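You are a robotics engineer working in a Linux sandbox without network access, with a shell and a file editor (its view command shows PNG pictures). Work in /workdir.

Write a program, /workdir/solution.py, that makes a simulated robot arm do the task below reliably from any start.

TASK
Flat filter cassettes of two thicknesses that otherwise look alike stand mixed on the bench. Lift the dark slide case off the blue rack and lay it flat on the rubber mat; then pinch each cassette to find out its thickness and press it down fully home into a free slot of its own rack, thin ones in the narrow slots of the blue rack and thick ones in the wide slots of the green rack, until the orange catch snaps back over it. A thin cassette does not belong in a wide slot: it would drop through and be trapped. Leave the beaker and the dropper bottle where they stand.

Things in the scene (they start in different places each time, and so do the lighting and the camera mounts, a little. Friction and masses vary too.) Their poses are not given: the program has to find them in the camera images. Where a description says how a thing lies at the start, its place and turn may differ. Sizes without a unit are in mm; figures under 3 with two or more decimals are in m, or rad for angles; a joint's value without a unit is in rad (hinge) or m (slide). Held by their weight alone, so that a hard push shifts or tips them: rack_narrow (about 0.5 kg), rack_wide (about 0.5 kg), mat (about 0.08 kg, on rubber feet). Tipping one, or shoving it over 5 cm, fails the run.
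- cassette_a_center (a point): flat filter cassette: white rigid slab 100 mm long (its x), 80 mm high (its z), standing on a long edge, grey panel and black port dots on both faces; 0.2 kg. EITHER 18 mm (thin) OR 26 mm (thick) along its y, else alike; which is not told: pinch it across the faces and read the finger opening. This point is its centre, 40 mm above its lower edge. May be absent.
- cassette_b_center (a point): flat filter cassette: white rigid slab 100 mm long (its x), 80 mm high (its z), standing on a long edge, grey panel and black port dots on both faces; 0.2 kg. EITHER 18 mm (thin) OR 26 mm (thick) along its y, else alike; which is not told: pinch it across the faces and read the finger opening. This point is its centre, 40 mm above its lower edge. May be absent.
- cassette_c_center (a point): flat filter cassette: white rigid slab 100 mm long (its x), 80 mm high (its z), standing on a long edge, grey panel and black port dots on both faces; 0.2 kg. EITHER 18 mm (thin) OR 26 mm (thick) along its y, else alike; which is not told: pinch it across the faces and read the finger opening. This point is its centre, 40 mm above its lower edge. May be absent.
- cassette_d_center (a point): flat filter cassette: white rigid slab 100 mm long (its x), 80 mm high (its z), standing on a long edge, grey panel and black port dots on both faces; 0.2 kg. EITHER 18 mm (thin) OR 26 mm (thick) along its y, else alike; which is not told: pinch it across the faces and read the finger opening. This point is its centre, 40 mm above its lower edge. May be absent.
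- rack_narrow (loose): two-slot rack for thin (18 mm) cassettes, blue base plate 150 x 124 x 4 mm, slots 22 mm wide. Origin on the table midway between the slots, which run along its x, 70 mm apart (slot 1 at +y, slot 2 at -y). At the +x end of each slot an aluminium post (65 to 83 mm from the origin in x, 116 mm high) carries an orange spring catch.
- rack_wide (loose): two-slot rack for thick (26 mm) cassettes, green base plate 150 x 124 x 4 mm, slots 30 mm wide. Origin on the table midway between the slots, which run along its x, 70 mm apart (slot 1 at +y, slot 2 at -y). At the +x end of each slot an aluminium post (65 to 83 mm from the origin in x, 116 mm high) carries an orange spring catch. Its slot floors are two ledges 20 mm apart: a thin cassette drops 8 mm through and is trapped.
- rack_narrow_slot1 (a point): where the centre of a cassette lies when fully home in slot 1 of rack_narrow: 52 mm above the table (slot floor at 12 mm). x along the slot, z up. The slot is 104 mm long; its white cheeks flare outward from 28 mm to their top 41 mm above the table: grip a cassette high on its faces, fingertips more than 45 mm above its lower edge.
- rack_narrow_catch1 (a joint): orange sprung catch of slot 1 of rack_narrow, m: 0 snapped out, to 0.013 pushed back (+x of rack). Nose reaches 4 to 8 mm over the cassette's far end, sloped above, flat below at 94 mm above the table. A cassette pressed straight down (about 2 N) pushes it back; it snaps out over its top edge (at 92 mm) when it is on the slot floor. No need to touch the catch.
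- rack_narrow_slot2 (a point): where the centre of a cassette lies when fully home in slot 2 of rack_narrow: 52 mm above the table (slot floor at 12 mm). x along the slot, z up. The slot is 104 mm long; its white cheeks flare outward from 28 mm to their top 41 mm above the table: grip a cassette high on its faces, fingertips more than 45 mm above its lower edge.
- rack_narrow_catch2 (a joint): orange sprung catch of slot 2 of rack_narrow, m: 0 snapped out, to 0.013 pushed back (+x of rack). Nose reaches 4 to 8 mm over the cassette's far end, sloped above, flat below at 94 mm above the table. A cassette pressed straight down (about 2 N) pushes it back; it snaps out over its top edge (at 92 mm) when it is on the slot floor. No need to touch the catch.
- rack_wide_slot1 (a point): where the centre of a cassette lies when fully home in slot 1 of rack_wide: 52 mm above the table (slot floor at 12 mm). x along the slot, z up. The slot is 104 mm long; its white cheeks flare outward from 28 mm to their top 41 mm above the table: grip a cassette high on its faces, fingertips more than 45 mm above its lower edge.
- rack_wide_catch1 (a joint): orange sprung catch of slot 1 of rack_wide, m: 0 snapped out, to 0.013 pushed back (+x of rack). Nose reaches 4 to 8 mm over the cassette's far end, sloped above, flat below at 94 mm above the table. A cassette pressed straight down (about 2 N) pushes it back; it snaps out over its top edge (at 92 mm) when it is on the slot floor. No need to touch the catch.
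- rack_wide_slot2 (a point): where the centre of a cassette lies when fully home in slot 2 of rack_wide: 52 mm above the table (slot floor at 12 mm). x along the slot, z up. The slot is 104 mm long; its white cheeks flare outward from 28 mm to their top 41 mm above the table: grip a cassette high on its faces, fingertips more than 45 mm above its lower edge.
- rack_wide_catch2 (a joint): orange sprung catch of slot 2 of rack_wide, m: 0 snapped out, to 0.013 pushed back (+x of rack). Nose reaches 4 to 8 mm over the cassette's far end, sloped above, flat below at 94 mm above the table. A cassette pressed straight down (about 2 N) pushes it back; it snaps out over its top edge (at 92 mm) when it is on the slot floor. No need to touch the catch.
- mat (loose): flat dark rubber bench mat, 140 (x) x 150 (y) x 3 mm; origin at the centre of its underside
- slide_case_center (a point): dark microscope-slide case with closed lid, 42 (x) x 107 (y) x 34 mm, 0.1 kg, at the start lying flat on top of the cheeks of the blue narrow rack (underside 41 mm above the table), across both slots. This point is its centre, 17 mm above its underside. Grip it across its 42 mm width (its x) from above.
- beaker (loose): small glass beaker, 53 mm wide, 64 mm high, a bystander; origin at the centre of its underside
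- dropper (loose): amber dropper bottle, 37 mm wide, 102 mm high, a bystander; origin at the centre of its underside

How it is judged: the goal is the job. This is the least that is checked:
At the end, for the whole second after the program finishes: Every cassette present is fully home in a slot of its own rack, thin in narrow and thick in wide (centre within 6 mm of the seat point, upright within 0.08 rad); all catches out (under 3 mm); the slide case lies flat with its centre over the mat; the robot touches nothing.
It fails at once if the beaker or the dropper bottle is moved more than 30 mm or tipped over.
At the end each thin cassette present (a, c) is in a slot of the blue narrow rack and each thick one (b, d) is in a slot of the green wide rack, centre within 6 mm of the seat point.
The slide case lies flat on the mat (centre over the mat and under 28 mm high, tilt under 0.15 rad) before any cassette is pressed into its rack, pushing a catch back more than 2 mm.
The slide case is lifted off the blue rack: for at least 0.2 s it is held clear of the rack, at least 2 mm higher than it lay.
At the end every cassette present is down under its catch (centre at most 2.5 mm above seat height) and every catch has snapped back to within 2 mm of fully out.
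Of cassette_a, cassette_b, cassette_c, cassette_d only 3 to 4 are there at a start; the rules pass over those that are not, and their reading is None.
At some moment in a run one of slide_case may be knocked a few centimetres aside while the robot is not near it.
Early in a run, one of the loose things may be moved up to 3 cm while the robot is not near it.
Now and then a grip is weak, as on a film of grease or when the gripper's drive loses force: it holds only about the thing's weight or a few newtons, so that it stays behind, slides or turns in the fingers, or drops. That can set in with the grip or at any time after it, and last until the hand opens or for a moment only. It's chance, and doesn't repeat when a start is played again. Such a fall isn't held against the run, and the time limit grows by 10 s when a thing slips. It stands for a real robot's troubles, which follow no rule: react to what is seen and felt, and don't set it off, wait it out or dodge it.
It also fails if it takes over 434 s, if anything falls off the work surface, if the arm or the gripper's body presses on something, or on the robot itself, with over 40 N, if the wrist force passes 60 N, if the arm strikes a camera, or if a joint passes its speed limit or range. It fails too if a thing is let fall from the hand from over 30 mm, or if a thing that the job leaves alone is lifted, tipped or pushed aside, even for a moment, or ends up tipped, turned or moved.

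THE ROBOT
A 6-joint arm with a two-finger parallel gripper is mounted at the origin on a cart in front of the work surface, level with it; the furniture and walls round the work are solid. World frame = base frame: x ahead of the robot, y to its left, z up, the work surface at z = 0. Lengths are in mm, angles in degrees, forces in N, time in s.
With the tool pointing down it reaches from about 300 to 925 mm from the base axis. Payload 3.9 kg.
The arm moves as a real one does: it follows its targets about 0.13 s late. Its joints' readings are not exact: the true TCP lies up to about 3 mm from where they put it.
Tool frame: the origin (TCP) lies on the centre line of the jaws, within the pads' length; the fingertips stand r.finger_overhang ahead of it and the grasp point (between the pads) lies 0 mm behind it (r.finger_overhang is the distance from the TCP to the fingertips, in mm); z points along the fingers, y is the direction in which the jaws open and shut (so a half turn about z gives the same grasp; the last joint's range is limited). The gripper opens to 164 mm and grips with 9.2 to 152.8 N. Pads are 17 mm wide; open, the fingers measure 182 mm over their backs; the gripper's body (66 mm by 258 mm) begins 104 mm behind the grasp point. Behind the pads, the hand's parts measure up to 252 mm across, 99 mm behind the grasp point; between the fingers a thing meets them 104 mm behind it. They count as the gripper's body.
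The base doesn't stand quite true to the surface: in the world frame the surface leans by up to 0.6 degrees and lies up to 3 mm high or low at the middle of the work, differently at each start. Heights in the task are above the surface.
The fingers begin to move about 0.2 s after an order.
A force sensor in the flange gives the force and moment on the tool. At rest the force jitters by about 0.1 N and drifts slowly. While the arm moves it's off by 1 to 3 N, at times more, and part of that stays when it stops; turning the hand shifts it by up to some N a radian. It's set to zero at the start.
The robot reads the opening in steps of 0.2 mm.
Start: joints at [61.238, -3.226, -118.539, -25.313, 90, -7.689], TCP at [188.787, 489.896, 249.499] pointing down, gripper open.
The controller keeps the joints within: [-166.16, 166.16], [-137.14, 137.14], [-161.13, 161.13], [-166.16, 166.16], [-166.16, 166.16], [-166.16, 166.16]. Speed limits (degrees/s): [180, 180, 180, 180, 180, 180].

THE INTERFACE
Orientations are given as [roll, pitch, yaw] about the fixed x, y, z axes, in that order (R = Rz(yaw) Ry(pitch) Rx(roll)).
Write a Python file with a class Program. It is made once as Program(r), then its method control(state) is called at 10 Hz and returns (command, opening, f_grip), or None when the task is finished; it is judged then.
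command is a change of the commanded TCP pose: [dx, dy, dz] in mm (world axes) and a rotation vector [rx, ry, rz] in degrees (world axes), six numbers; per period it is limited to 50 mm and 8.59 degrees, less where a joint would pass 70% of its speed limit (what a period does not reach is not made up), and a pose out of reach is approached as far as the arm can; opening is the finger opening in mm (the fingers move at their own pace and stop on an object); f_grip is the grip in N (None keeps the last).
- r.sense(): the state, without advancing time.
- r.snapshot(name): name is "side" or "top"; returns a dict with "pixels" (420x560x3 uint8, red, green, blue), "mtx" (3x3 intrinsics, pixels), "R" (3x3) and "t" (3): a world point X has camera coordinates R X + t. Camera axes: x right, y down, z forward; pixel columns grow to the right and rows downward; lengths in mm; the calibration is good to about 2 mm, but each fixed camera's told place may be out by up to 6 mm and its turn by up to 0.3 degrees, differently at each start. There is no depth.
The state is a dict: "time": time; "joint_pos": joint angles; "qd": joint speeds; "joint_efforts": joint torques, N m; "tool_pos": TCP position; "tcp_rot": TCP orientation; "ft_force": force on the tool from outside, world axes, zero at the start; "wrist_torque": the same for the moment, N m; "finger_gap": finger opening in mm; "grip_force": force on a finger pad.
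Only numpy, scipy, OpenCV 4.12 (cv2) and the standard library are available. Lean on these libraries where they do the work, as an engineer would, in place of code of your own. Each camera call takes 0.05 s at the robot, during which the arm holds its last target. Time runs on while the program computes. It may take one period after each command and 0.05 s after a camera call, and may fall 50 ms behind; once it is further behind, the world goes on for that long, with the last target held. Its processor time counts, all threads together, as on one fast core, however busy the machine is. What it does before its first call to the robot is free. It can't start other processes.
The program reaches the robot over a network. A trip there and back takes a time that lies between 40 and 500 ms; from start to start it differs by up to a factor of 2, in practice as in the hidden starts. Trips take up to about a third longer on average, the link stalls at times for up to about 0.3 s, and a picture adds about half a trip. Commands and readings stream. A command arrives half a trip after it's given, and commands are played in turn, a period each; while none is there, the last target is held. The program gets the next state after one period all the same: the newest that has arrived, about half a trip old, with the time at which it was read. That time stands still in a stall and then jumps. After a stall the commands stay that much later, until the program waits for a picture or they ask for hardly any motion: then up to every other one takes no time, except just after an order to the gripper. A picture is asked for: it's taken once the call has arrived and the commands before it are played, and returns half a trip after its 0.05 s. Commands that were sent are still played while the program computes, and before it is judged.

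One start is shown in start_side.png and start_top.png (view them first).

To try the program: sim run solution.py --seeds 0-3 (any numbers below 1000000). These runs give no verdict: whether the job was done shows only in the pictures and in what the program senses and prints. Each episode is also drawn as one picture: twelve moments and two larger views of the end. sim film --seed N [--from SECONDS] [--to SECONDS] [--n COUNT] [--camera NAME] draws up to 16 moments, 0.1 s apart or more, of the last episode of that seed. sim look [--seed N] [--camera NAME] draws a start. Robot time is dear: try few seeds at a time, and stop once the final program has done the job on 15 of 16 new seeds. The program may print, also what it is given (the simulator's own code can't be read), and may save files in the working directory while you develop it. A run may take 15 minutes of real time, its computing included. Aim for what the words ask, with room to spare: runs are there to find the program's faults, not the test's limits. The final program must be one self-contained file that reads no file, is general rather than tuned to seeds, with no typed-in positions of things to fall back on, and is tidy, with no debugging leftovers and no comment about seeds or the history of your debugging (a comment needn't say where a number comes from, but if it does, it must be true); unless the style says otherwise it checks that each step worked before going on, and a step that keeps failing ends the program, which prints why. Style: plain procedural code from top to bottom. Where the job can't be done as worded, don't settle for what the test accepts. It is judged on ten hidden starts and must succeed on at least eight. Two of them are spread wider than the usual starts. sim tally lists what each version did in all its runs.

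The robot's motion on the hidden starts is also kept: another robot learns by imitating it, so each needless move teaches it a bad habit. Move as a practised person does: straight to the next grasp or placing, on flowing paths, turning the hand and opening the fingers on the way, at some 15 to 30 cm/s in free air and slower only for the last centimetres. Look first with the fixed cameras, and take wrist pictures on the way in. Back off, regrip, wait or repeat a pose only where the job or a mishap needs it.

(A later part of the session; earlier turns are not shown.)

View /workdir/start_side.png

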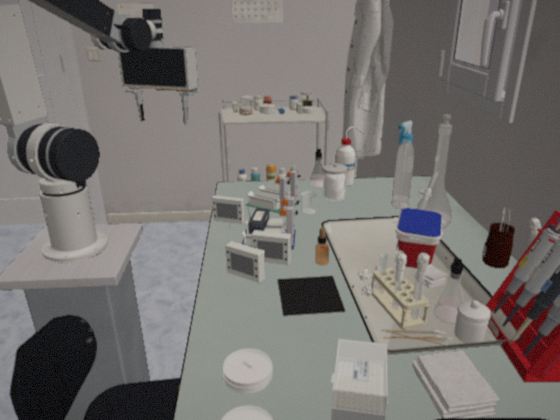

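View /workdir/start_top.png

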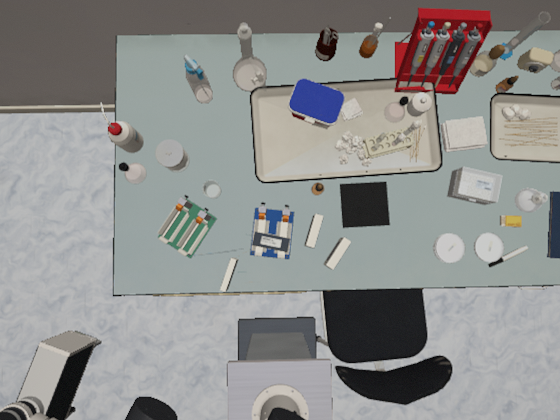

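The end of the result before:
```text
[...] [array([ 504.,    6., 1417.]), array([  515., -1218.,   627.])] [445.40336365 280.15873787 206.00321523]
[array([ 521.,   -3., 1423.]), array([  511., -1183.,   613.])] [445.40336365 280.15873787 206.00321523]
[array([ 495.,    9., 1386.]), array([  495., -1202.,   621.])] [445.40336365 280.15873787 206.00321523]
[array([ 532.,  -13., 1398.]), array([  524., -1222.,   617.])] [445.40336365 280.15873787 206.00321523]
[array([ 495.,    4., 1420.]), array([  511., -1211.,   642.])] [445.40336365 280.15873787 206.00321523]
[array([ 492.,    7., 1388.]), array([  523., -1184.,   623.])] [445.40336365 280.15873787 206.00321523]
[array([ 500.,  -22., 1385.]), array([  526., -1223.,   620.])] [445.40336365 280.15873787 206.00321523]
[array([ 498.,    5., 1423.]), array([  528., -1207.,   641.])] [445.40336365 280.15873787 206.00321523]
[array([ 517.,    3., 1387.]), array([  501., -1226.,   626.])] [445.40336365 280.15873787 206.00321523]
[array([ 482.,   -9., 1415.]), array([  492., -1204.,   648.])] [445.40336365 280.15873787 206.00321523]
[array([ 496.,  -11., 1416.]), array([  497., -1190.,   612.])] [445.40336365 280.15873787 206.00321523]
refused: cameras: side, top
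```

```bash
cd /workdir; cat > zr.py <<'E'
import pickle,glob,cv2,numpy as np
fs=sorted(glob.glob('data/cap*.pkl'))
D=[pickle.load(open(f,'rb')) for f in fs]
def crop(im,c,r=36,f=6): return cv2.resize(cv2.getRectSubPix(im,(2*r,2*r),(round(c[0])+.5,round(c[1])+.5)),None,fx=f,fy=f,interpolation=cv2.INTER_LANCZOS4)[:,:,::-1]
def proj(c,X): x=c['mtx']@(c['R']@X+c['t']);return x[:2]/x[2]
rows=[]
for i,col in [(1,'g'),(3,'g'),(11,'g'),(0,'g'),(6,'b'),(1,'b'),(13,'b'),(12,'b')]:
    t=D[i]['top'][0];s=D[i]['side'][0]
    h=cv2.cvtColor(t['pixels'],cv2.COLOR_RGB2HSV)
    m=(h[...,1]>80)&(h[...,2]>60)&(abs(h[...,0].astype(int)-(75 if col=='g' else 108))<12); m[:160]=0;m[300:]=0;m[:,450:]=0
    v,u=np.nonzero(m);c=np.array([u.mean(),v.mean()])
    d=t['R'].T@np.linalg.solve(t['mtx'],[*c,1]);o=-t['R'].T@t['t'];X=o-d*o[2]/d[2];X[2]=50
    rows.append(np.hstack([crop(t['pixels'],c),crop(s['pixels'],proj(s,X),48,4.5)]))
cv2.imwrite('m0.png',np.hstack([np.vstack(rows[:4]),np.vstack(rows[4:])]))
E
python3 zr.py
```

View /workdir/m0.png

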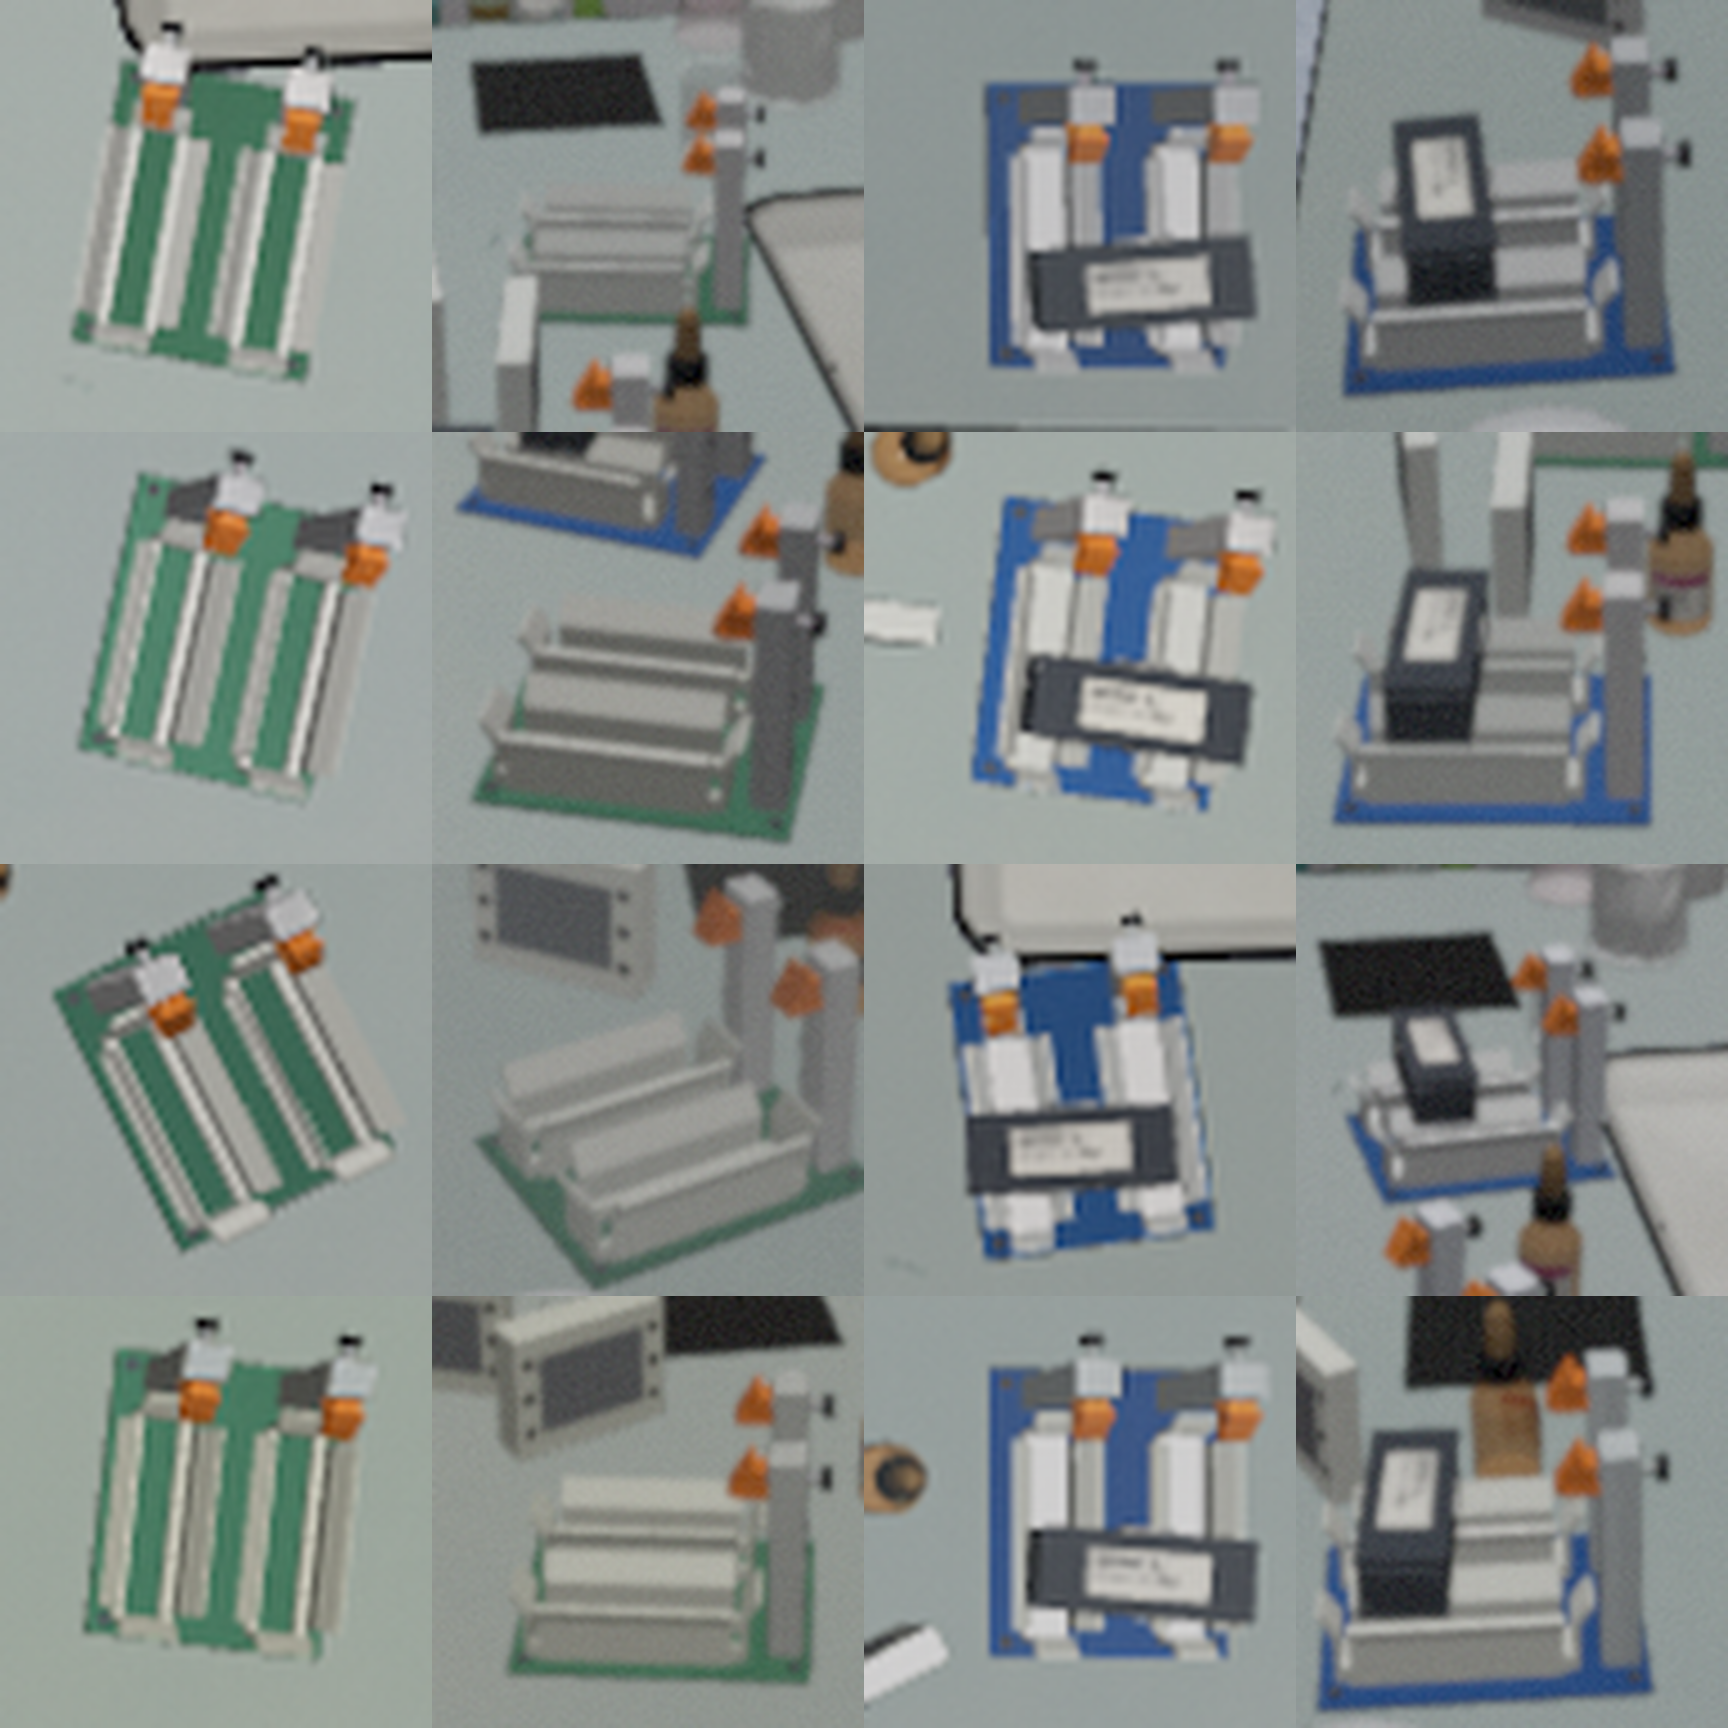

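```bash
cd /workdir; cat > geo.py <<'E'
import os
os.environ['OMP_NUM_THREADS']='1';os.environ['OPENBLAS_NUM_THREADS']='1'
import pickle,glob,cv2,numpy as np,time
from scipy.spatial.transform import Rotation
FACES=np.array([[4,5,6,7],[0,1,5,4],[1,2,6,5],[2,3,7,6],[3,0,4,7]])
FINE=4
def block(paint,x,y,z,x_top=None,y_top=None):
    c=[]
    for (xs,ys,h) in ((x,y,z[0]),(x_top or x,y_top or y,z[1])):
        (x0,x1),(y0,y1)=sorted(xs),sorted(ys)
        c+=[(x0,y0,h),(x1,y0,h),(x1,y1,h),(x0,y1,h)]
    return [(paint*5+i,np.array(c,float)[f]) for i,f in enumerate(FACES)]
def project(cam,X):
    x=(X@cam['R'].T+cam['t'])@cam['mtx'].T; return x[...,:2]/x[...,2:]
def unproject(cam,uv,z):
    uv=np.asarray(uv,float)
    d=np.concatenate([uv,np.ones_like(uv[...,:1])],-1)@np.linalg.inv(cam['mtx']).T@cam['R'];o=-cam['R'].T@cam['t']
    return o+d*(z-o[2])/d[...,2:]
def place(pose,P):
    return P@Rotation.from_euler('z',pose[3],degrees=True).as_matrix().T+pose[:3]
def cover(cam,model,pose,lo,size,blur):
    paints=[p for p,_ in model];uv=project(cam,place(pose,np.array([q for _,q in model])))
    a,b=uv[:,2]-uv[:,0],uv[:,3]-uv[:,1]
    front=a[:,0]*b[:,1]-a[:,1]*b[:,0]<0
    pts=np.round(((uv-lo+.5)*FINE-.5)*16).astype(np.int32)
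    lab=np.zeros((size[1]*FINE,size[0]*FINE),np.uint8)
    ids={p:i+1 for i,p in enumerate(sorted(set(paints)))};K=len(ids)+1
    for i in np.flatnonzero(front): cv2.fillConvexPoly(lab,pts[i],ids[paints[i]],8,4)
    cell=(np.arange(size[1]*FINE)[:,None]//FINE*size[0]+np.arange(size[0]*FINE)//FINE)*K
    C=np.bincount((cell+lab).ravel(),minlength=size[0]*size[1]*K).reshape(size[1],size[0],K).astype(np.float32)/FINE**2
    return cv2.GaussianBlur(C,(5,5),blur)
def window(cam,model,pose):
    uv=project(cam,place(pose,np.array([q for _,q in model]))).reshape(-1,2)
    lo=np.maximum(np.floor(uv.min(0)).astype(int)-5,0);hi=np.minimum(np.ceil(uv.max(0)).astype(int)+6,[560,420]);return lo,hi-lo
def shade(C,img,w):
    A=C.reshape(-1,C.shape[2]);Aw=A*w.reshape(-1,1)
    col=np.linalg.solve(Aw.T@A+.05*np.eye(A.shape[1]),Aw.T@img.reshape(-1,3)+.05*140)
    return (A@col).reshape(img.shape).astype(np.float32)
def fit(cam,model,pose,blur=.6,n=8,full=False):
    pose=np.array(pose,float);lo,size=window(cam,model,pose)
    img=cam['pixels'][lo[1]:lo[1]+size[1],lo[0]:lo[0]+size[0]].astype(np.float32)
    grid=np.stack(np.meshgrid(np.arange(size[0]),np.arange(size[1])),-1)+lo
    h=pose[2]+np.mean([q[:,2].mean() for _,q in model]);X=unproject(cam,grid,h)
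    d=X-pose[:3];turn=np.stack([-d[...,1],d[...,0],0*d[...,0]],-1)*np.pi/180
    flow=np.stack([project(cam,X+v)-grid for v in ([1,0,0],[0,1,0],turn)],-1)
    w=1
    for k in range(n):
        C=cover(cam,model,pose,lo,size,blur)
        near=cv2.dilate((C[...,0]<.7).astype(np.uint8),np.ones((5,5)))
        pred=shade(C,img,(near*w).astype(np.float32));e=img-pred
        w=1/(1+(e**2).mean(2)/(25 if k<3 else 12)**2)
        gx,gy=np.gradient(pred,axis=1),np.gradient(pred,axis=0)
        J=-(gx[...,None]*flow[:,:,None,0]+gy[...,None]*flow[:,:,None,1]);sw=np.sqrt(w*near)[...,None]
        st=np.linalg.lstsq((J*sw[...,None]).reshape(-1,3),(e*sw).ravel(),rcond=None)[0]
        pose[[0,1,3]]+=st*.8
    if full: return pose,lo,size,img,pred,(w*near).astype(np.float32)
    return pose
G0=dict(px=11,L=46,t=4,fl=8,ft=4,fz=41,ew=0,et=4,efl=8,pw=10,cw=9,c0=44,c1=62,ct=56,cz=118,k0=92,k1=97,kw=5,kz=105,blur=.6)
def rack(s,g):
    h=s/2;m=block(0,(g['px']-75,g['px']+75),(-62,62),(0,4))
    L=(-g['L'],g['L'])
    for y in(-35,35):
        for a,b in ([(-h,h)] if s<25 else [(-h,-10),(10,h)]): m+=block(1,(-52,52),(y+a,y+b),(4,12))
    for y in(-35,35):
        for d in(-1,1):
            m+=block(1,L,(y+d*h,y+d*(h+g['t'])),(4,28))
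            m+=block(1,(d*52,d*(52+g['et'])),(y-h-g['ew'],y+h+g['ew']),(4,28))
    for y in(-35,35):
        for d in(-1,1):
            m+=block(2+(d>0),L,(y+d*h,y+d*(h+g['ft'])),(28,g['fz']),y_top=(y+d*(h+g['fl']),y+d*(h+g['fl']+g['ft'])))
            m+=block(4+(d>0),(d*52,d*(52+g['ft'])),(y-h-g['ew'],y+h+g['ew']),(28,g['fz']),x_top=(d*(52+g['efl']),d*(52+g['efl']+g['ft'])))
    for y in(-35,35):
        m+=block(8,(g['k0'],g['k1']),(y-g['kw'],y+g['kw']),(g['kz']-g['kw'],g['kz']+g['kw']))
        m+=block(6,(65,83),(y-g['pw'],y+g['pw']),(4,116))
        m+=block(7,(g['c0'],g['c1']),(y-g['cw'],y+g['cw']),(94,g['cz']),x_top=(g['ct'],g['c1']))
    return m
D=[pickle.load(open(f,'rb')) for f in sorted(glob.glob('data/cap*.pkl'))]
def find_racks(cam):
    hsv=cv2.cvtColor(cam['pixels'],cv2.COLOR_RGB2HSV)
    n,_,st,c=cv2.connectedComponentsWithStats(cv2.inRange(hsv,(4,110,90),(20,255,255)))
    P=unproject(cam,c[(st[:,4]>12)&(st[:,4]<90)],105)[:,:2];out={}
    for a in P:
        for b in P:
            d=a-b
            if abs(np.hypot(*d)-70)>6: continue
            yaw=np.degrees(np.arctan2(-d[0],d[1]));o=place(np.r_[(a+b)/2,0,yaw],np.array([-53,0,0]));pose=np.r_[o,yaw]
            uv=np.round(project(cam,place(pose,np.array([[x,0,4] for x in range(-60,80,5)])))).astype(int).clip(0,[559,419])
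            s=hsv[uv[:,1],uv[:,0]].astype(int)
            for nm,hue in((22,108),(30,75)):
                sc=np.mean((abs(s[:,0]-hue)<14)&(s[:,1]>60))
                if sc>out.get(nm,(.15,))[0]: out[nm]=(sc,pose)
    return out
E
cat > g1.py <<'E'
from geo import *
g=dict(G0);items=[]
for d in D:
    c=d['top'][0];r=find_racks(c);print({k:(round(v[0],2),v[1].round()) for k,v in r.items()})
    items+=[[c,k,v[1]] for k,v in r.items()]
keys=['px','L','t','fl','ft','ew','efl','pw','cw','c0','c1','ct','cz','k0','k1','kw','blur']
for it in range(7):
    Js=[];es=[]
    for I in items:
        c,s,p=I;p,lo,size,img,pred,w=fit(c,rack(s,g),p,g['blur'],5,True);I[2]=p
        if s==22: continue
        sw=np.sqrt(w)[...,None]
        f=lambda g:(sw*(img-shade(cover(c,rack(s,g),p,lo,size,g['blur']),img,w))).ravel()
        es.append(f(g));Js.append(np.array([(f({**g,k:g[k]+h})-f({**g,k:g[k]-h}))/(2*h) for k in keys for h in [.1 if k=='blur' else .8]]).T)
    J=np.vstack(Js);e=np.concatenate(es);st=-np.linalg.solve(J.T@J+1e4*np.eye(len(keys)),J.T@e)
    for k,v in zip(keys,st): g[k]+=v
    print(e.std(),{k:round(float(v),2) for k,v in g.items()})
rows=[]
for c,s,p in items[:16]:
    t=time.time();p,lo,size,img,pred,w=fit(c,rack(s,g),p,g['blur'],5,True)
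    a=np.zeros((76,152,3),np.uint8);a[:size[1],:size[0]]=img[:76,:76];a[:size[1],76:76+size[0]]=pred.clip(0,255)[:76,:76];rows.append(a)
print(time.time()-t)
cv2.imwrite('m0.png',cv2.resize(np.vstack([np.hstack(rows[i*3:i*3+3]) for i in range(4)])[:,:,::-1],None,fx=4,fy=4,interpolation=cv2.INTER_CUBIC))
E
time python3 g1.py
```

View /workdir/m0.png

```text
{30: (np.float64(0.46), array([ 538., -273.,    0.,   -8.])), 22: (np.float64(0.64), array([524., 330.,   0., -27.]))}
{30: (np.float64(1.0), array([618.,  14.,   0., -10.])), 22: (np.float64(0.54), array([ 515., -328.,    0.,   -7.]))}
{22: (np.float64(0.71), array([556., -26.,   0.,   8.]))}
{22: (np.float64(0.68), array([ 507., -112.,    0.,  -23.]))}
{22: (np.float64(0.21), array([477., 405.,   0., -10.]))}
{22: (np.float64(0.21), array([497., 400.,   0.,   8.]))}
{22: (np.float64(0.43), array([ 462., -387.,    0.,    2.]))}
{30: (np.float64(1.0), array([611., -47.,   0.,   8.])), 22: (np.float64(0.54), array([467., 362.,   0., -15.]))}
{22: (np.float64(0.68), array([446., 271.,   0.,  -5.]))}
{22: (np.float64(0.68), array([608.,  -2.,   0.,   9.]))}
{30: (np.float64(0.25), array([ 554., -318.,    0.,   -7.])), 22: (np.float64(0.61), array([554., 305.,   0., -18.]))}
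{22: (np.float64(0.5), array([432., 347.,   0.,  -4.]))}
{22: (np.float64(0.5), array([ 543., -387.,    0.,   -2.]))}
{22: (np.float64(0.68), array([616.,  -5.,   0.,   9.]))}
{30: (np.float64(1.0), array([619.,  10.,   0.,   5.])), 22: (np.float64(0.54), array([ 442., -325.,    0.,    6.]))}
{22: (np.float64(0.68), array([591.,  46.,   0.,  -7.])), 30: (np.float64(0.39), array([ 539., -343.,    0.,  -11.]))}
{22: (np.float64(0.68), array([656., 121.,   0.,   3.])), 30: (np.float64(0.18), array([ 521., -301.,    0.,   10.]))}
{30: (np.float64(1.0), array([613.,  63.,   0., -14.])), 22: (np.float64(0.18), array([440., 424.,   0.,  10.]))}
{30: (np.float64(1.0), array([623.,  -9.,   0.,   2.])), 22: (np.float64(0.21), array([511., 403.,   0., -16.]))}
{30: (np.float64(1.0), array([621.,  23.,   0.,   1.])), 22: (np.float64(0.68), array([ 600., -273.,    0.,    4.]))}
4.549642 {'px': 11.03, 'L': 46.71, 't': 3.96, 'fl': 7.82, 'ft': 4.1, 'fz': 41.0, 'ew': -0.38, 'et': 4.0, 'efl': 7.65, 'pw': 10.18, 'cw': 8.29, 'c0': 44.57, 'c1': 62.05, 'ct': 56.18, 'cz': 117.81, 'k0': 92.11, 'k1': 96.89, 'kw': 4.97, 'kz': 105.0, 'blur': 0.58}
4.4153805 {'px': 11.14, 'L': 47.18, 't': 3.97, 'fl': 7.73, 'ft': 4.2, 'fz': 41.0, 'ew': -0.51, 'et': 4.0, 'efl': 7.2, 'pw': 10.32, 'cw': 7.81, 'c0': 44.96, 'c1': 62.21, 'ct': 56.33, 'cz': 117.59, 'k0': 92.09, 'k1': 96.66, 'kw': 4.9, 'kz': 105.0, 'blur': 0.57}
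4.352097 {'px': 11.26, 'L': 47.52, 't': 4.0, 'fl': 7.66, 'ft': 4.27, 'fz': 41.0, 'ew': -0.59, 'et': 4.0, 'efl': 6.79, 'pw': 10.45, 'cw': 7.51, 'c0': 45.28, 'c1': 62.4, 'ct': 56.43, 'cz': 117.42, 'k0': 92.03, 'k1': 96.39, 'kw': 4.9, 'kz': 105.0, 'blur': 0.56}
4.314221 {'px': 11.36, 'L': 47.72, 't': 4.01, 'fl': 7.61, 'ft': 4.33, 'fz': 41.0, 'ew': -0.64, 'et': 4.0, 'efl': 6.48, 'pw': 10.52, 'cw': 7.34, 'c0': 45.51, 'c1': 62.6, 'ct': 56.46, 'cz': 117.22, 'k0': 92.04, 'k1': 96.11, 'kw': 4.91, 'kz': 105.0, 'blur': 0.56}
4.303348 {'px': 11.43, 'L': 47.86, 't': 4.01, 'fl': 7.58, 'ft': 4.37, 'fz': 41.0, 'ew': -0.68, 'et': 4.0, 'efl': 6.3, 'pw': 10.58, 'cw': 7.27, 'c0': 45.69, 'c1': 62.77, 'ct': 56.52, 'cz': 117.05, 'k0': 92.04, 'k1': 95.87, 'kw': 4.89, 'kz': 105.0, 'blur': 0.56}
4.295893 {'px': 11.5, 'L': 47.96, 't': 3.99, 'fl': 7.54, 'ft': 4.41, 'fz': 41.0, 'ew': -0.71, 'et': 4.0, 'efl': 6.15, 'pw': 10.62, 'cw': 7.23, 'c0': 45.83, 'c1': 62.91, 'ct': 56.57, 'cz': 116.87, 'k0': 92.05, 'k1': 95.63, 'kw': 4.86, 'kz': 105.0, 'blur': 0.56}
4.294532 {'px': 11.55, 'L': 48.03, 't': 3.96, 'fl': 7.52, 'ft': 4.45, 'fz': 41.0, 'ew': -0.71, 'et': 4.0, 'efl': 6.05, 'pw': 10.64, 'cw': 7.22, 'c0': 45.95, 'c1': 63.01, 'ct': 56.59, 'cz': 116.69, 'k0': 92.03, 'k1': 95.39, 'kw': 4.83, 'kz': 105.0, 'blur': 0.56}
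0.021760940551757812

real	0m14.844s
user	0m14.265s
sys	0m0.460s
```

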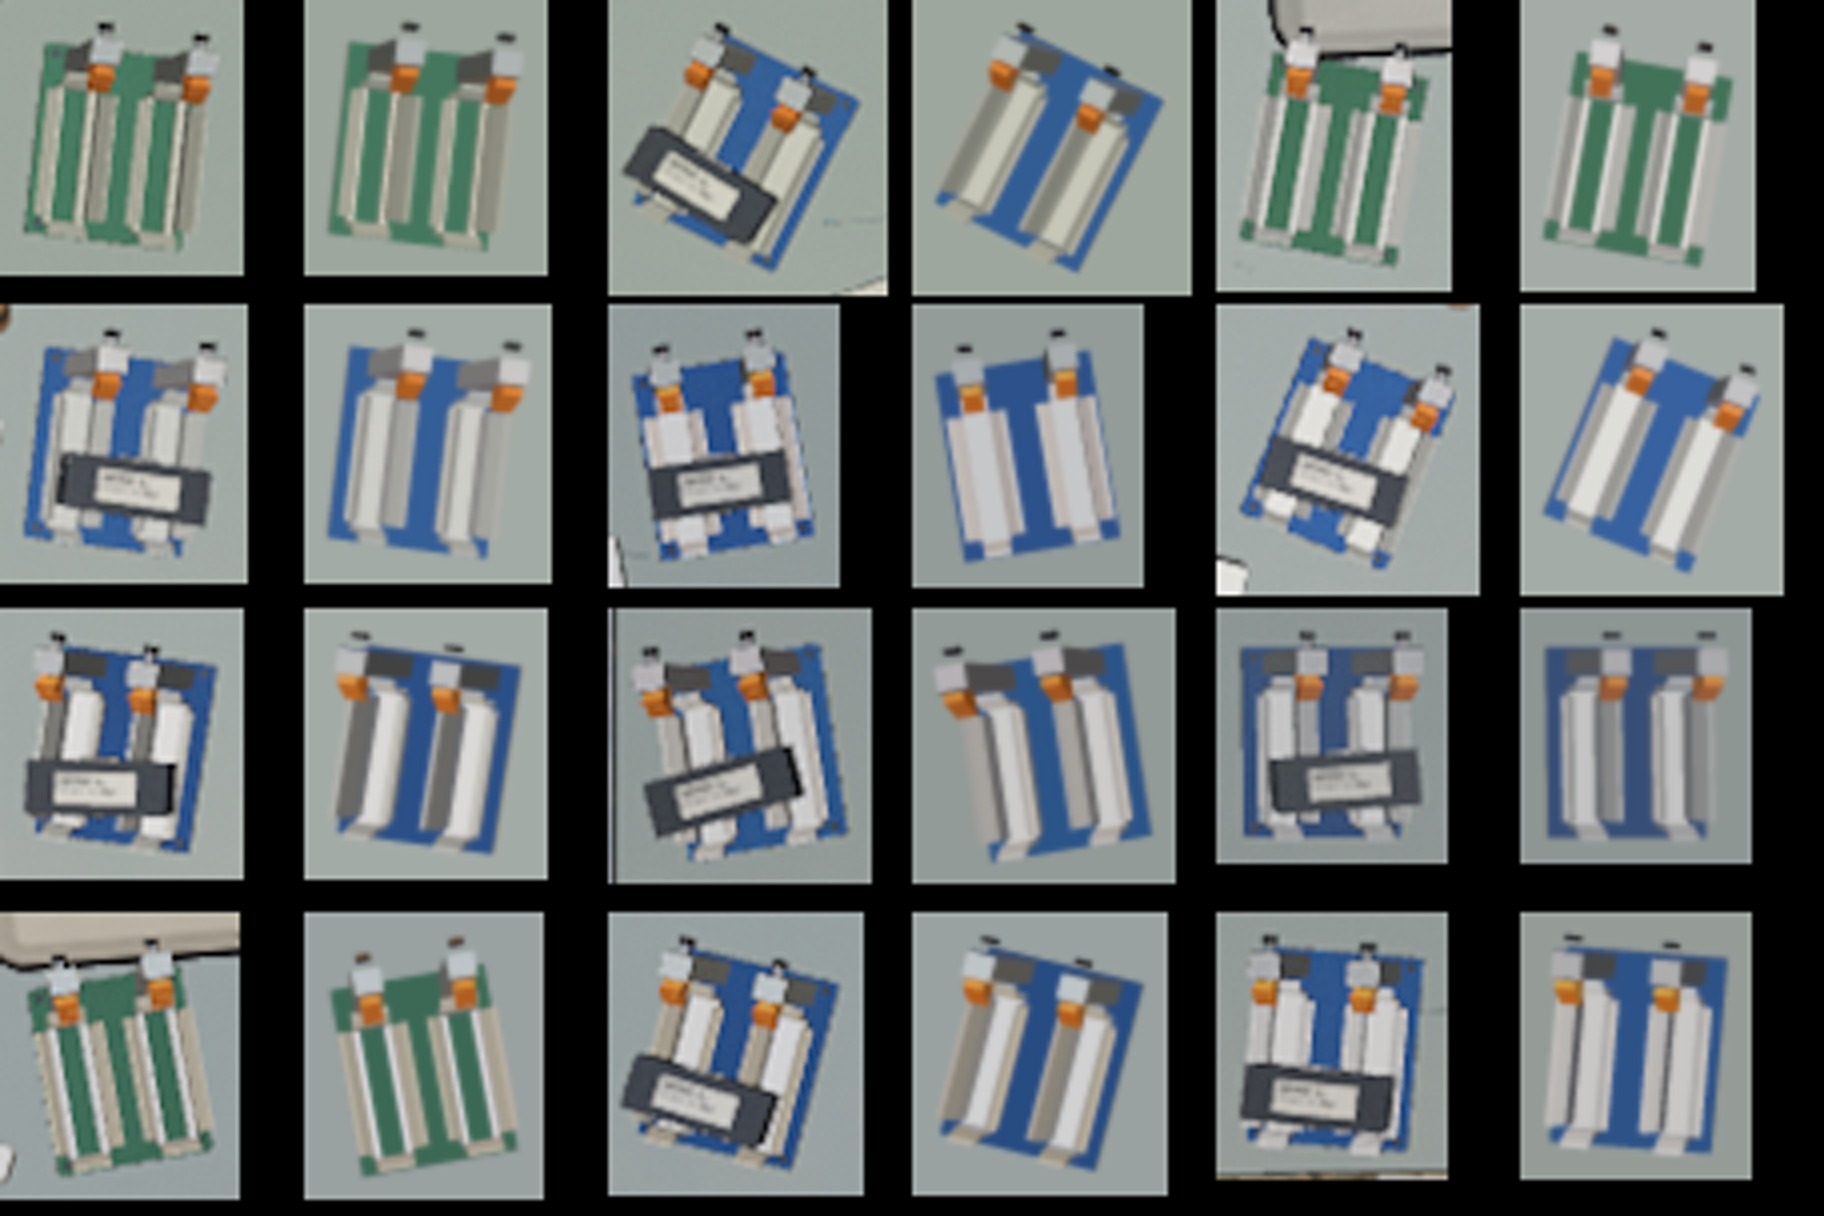

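```bash
cd /workdir; cat > h0.py <<'E'
from geo import *
log,pics=pickle.load(open('data/t1.pkl','rb'))
rows=[]
for st,t,s in pics:
    p=st['tool_pos'];r=[]
    for c,h in((t,280),(s,250)):
        uv=project(c,p+[0,0,h]).round();f=4
        im=cv2.resize(cv2.getRectSubPix(c['pixels'],(161,161),tuple(uv)),None,fx=f,fy=f,interpolation=cv2.INTER_CUBIC)[:,:,::-1].copy()
        R=Rotation.from_euler('xyz',st['tcp_rot'],degrees=True).as_matrix()
        for P in [[x,y,-z] for x in(-33,33) for y in(-129,129) for z in(104,235)]+[[0,0,-z] for z in(0,100,200,300,350,400)]:
            q=(project(c,p+R@P)-uv+80.5)*f;cv2.circle(im,tuple(q.astype(int)),2,(0,0,255),-1)
        r.append(im)
    rows.append(np.vstack(r))
cv2.imwrite('m0.png',np.hstack(rows[:3]))
E
python3 h0.py
```

View /workdir/m0.png

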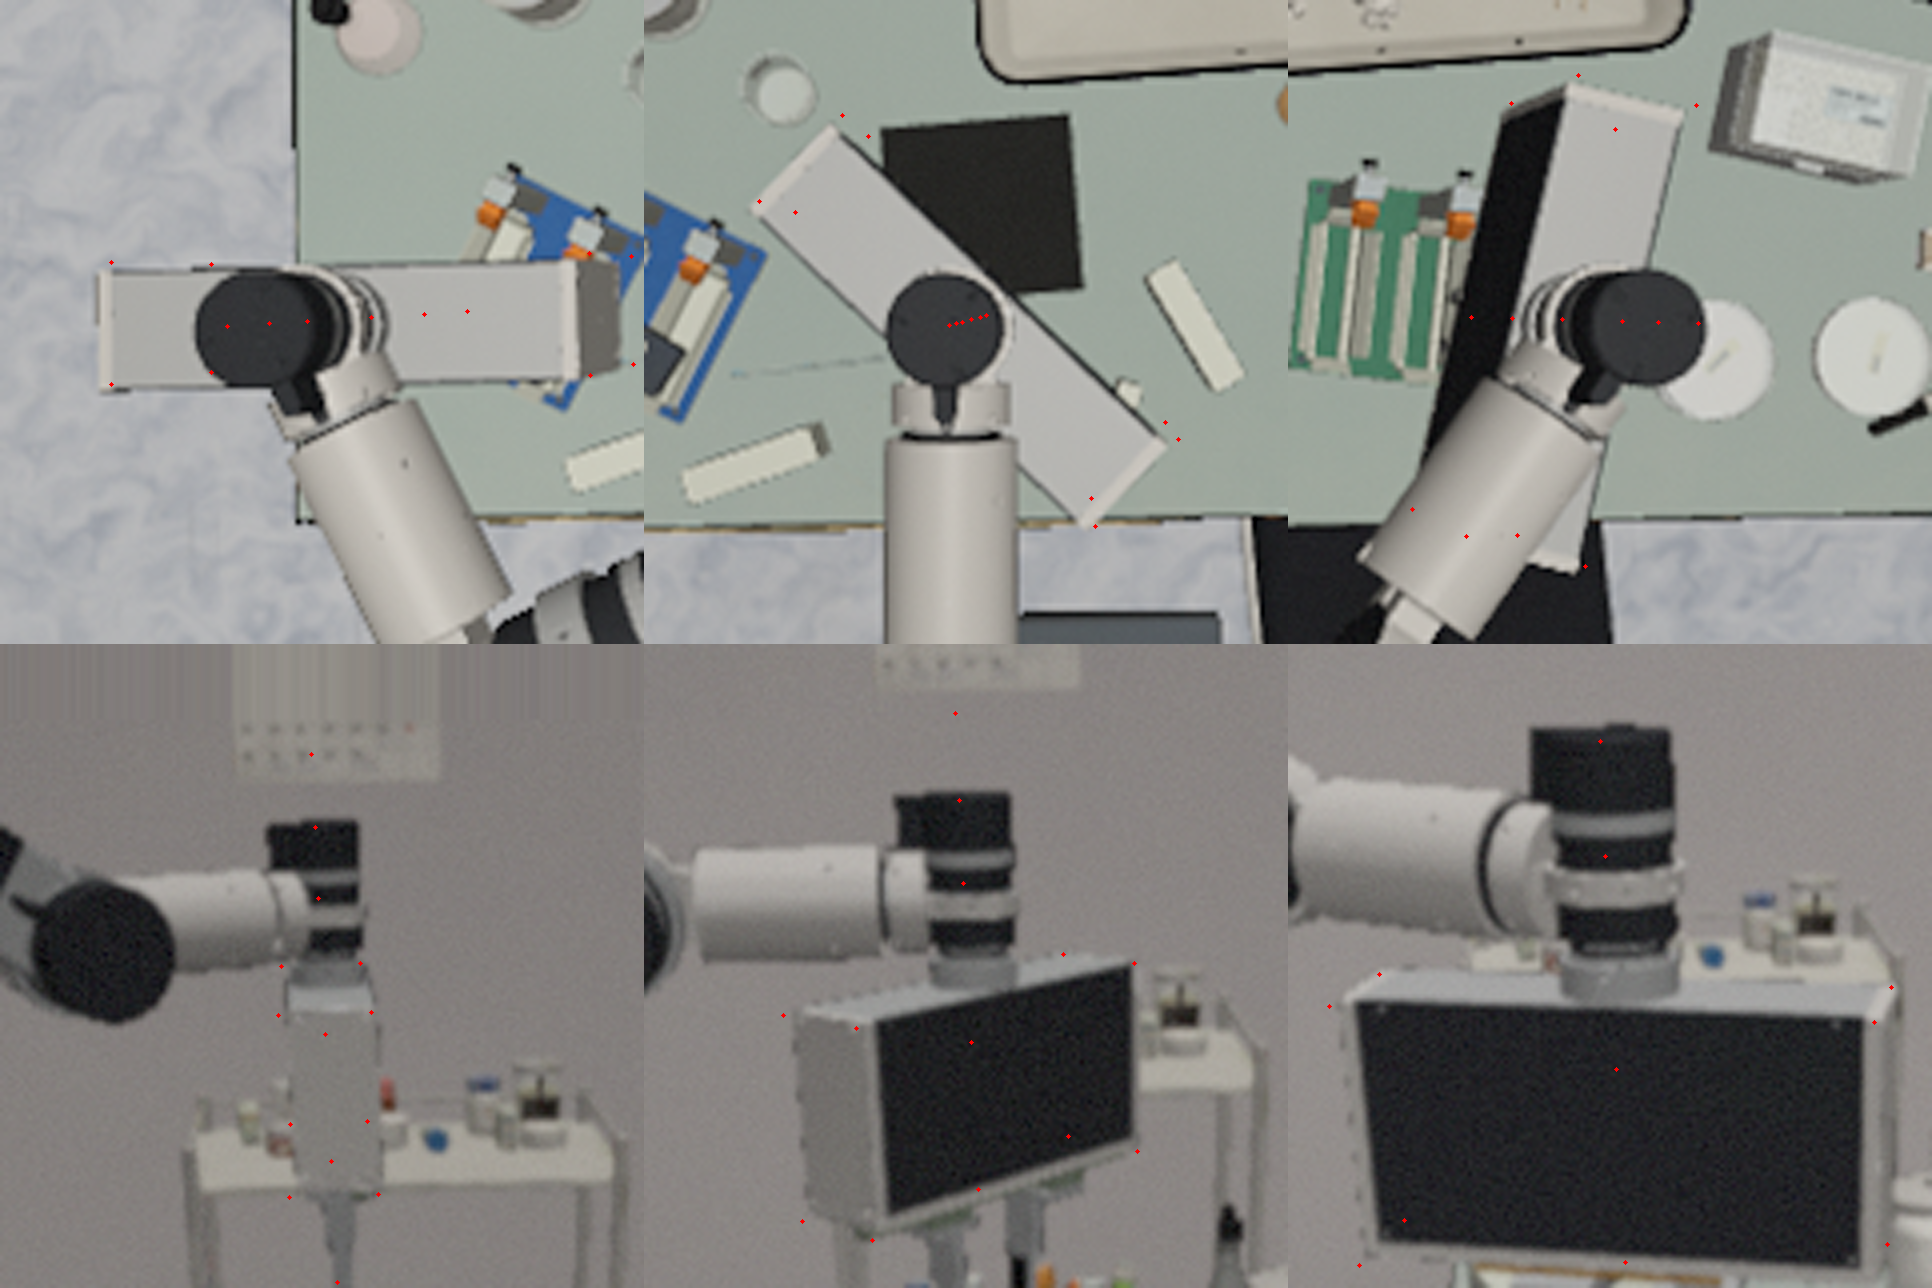

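```bash
cd /workdir; cat > h1.py <<'E'
from geo import *
d=D[0];t=d['top'][0];s=d['side'][0]
def grid(c,x0,y0,w,h,f):
    im=cv2.resize(c['pixels'][y0:y0+h,x0:x0+w,::-1],None,fx=f,fy=f,interpolation=cv2.INTER_CUBIC).copy()
    return im
a=grid(t,90,40,420,260,3);b=grid(s,200,100,315,260,4)
# plumb lines under chosen top-view pixels
for nm,uv in dict(jar=(170,140),flask=(123,154),wash=(114,117),beaker=(207,171),dropper=(339,172)).items():
    cv2.circle(a,((uv[0]-90)*3+1,(uv[1]-40)*3+1),3,(0,0,255),-1)
    for z in range(60,221,40):
        X=unproject(t,uv,z);q=((project(s,X)-[200,100]+.5)*4).astype(int);cv2.circle(b,tuple(q),2,(0,0,255),-1);cv2.putText(b,str(z),tuple(q+3),0,.4,(0,255,255))
    print(nm,unproject(t,uv,120).round())
cv2.imwrite('m0.png',np.vstack([a,b]))
E
python3 h1.py
```

View /workdir/m0.png

```text
jar [774. 311. 120.]
flask [737. 446. 120.]
wash [844. 471. 120.]
beaker [683. 206. 120.]
dropper [ 673. -172.  120.]
```

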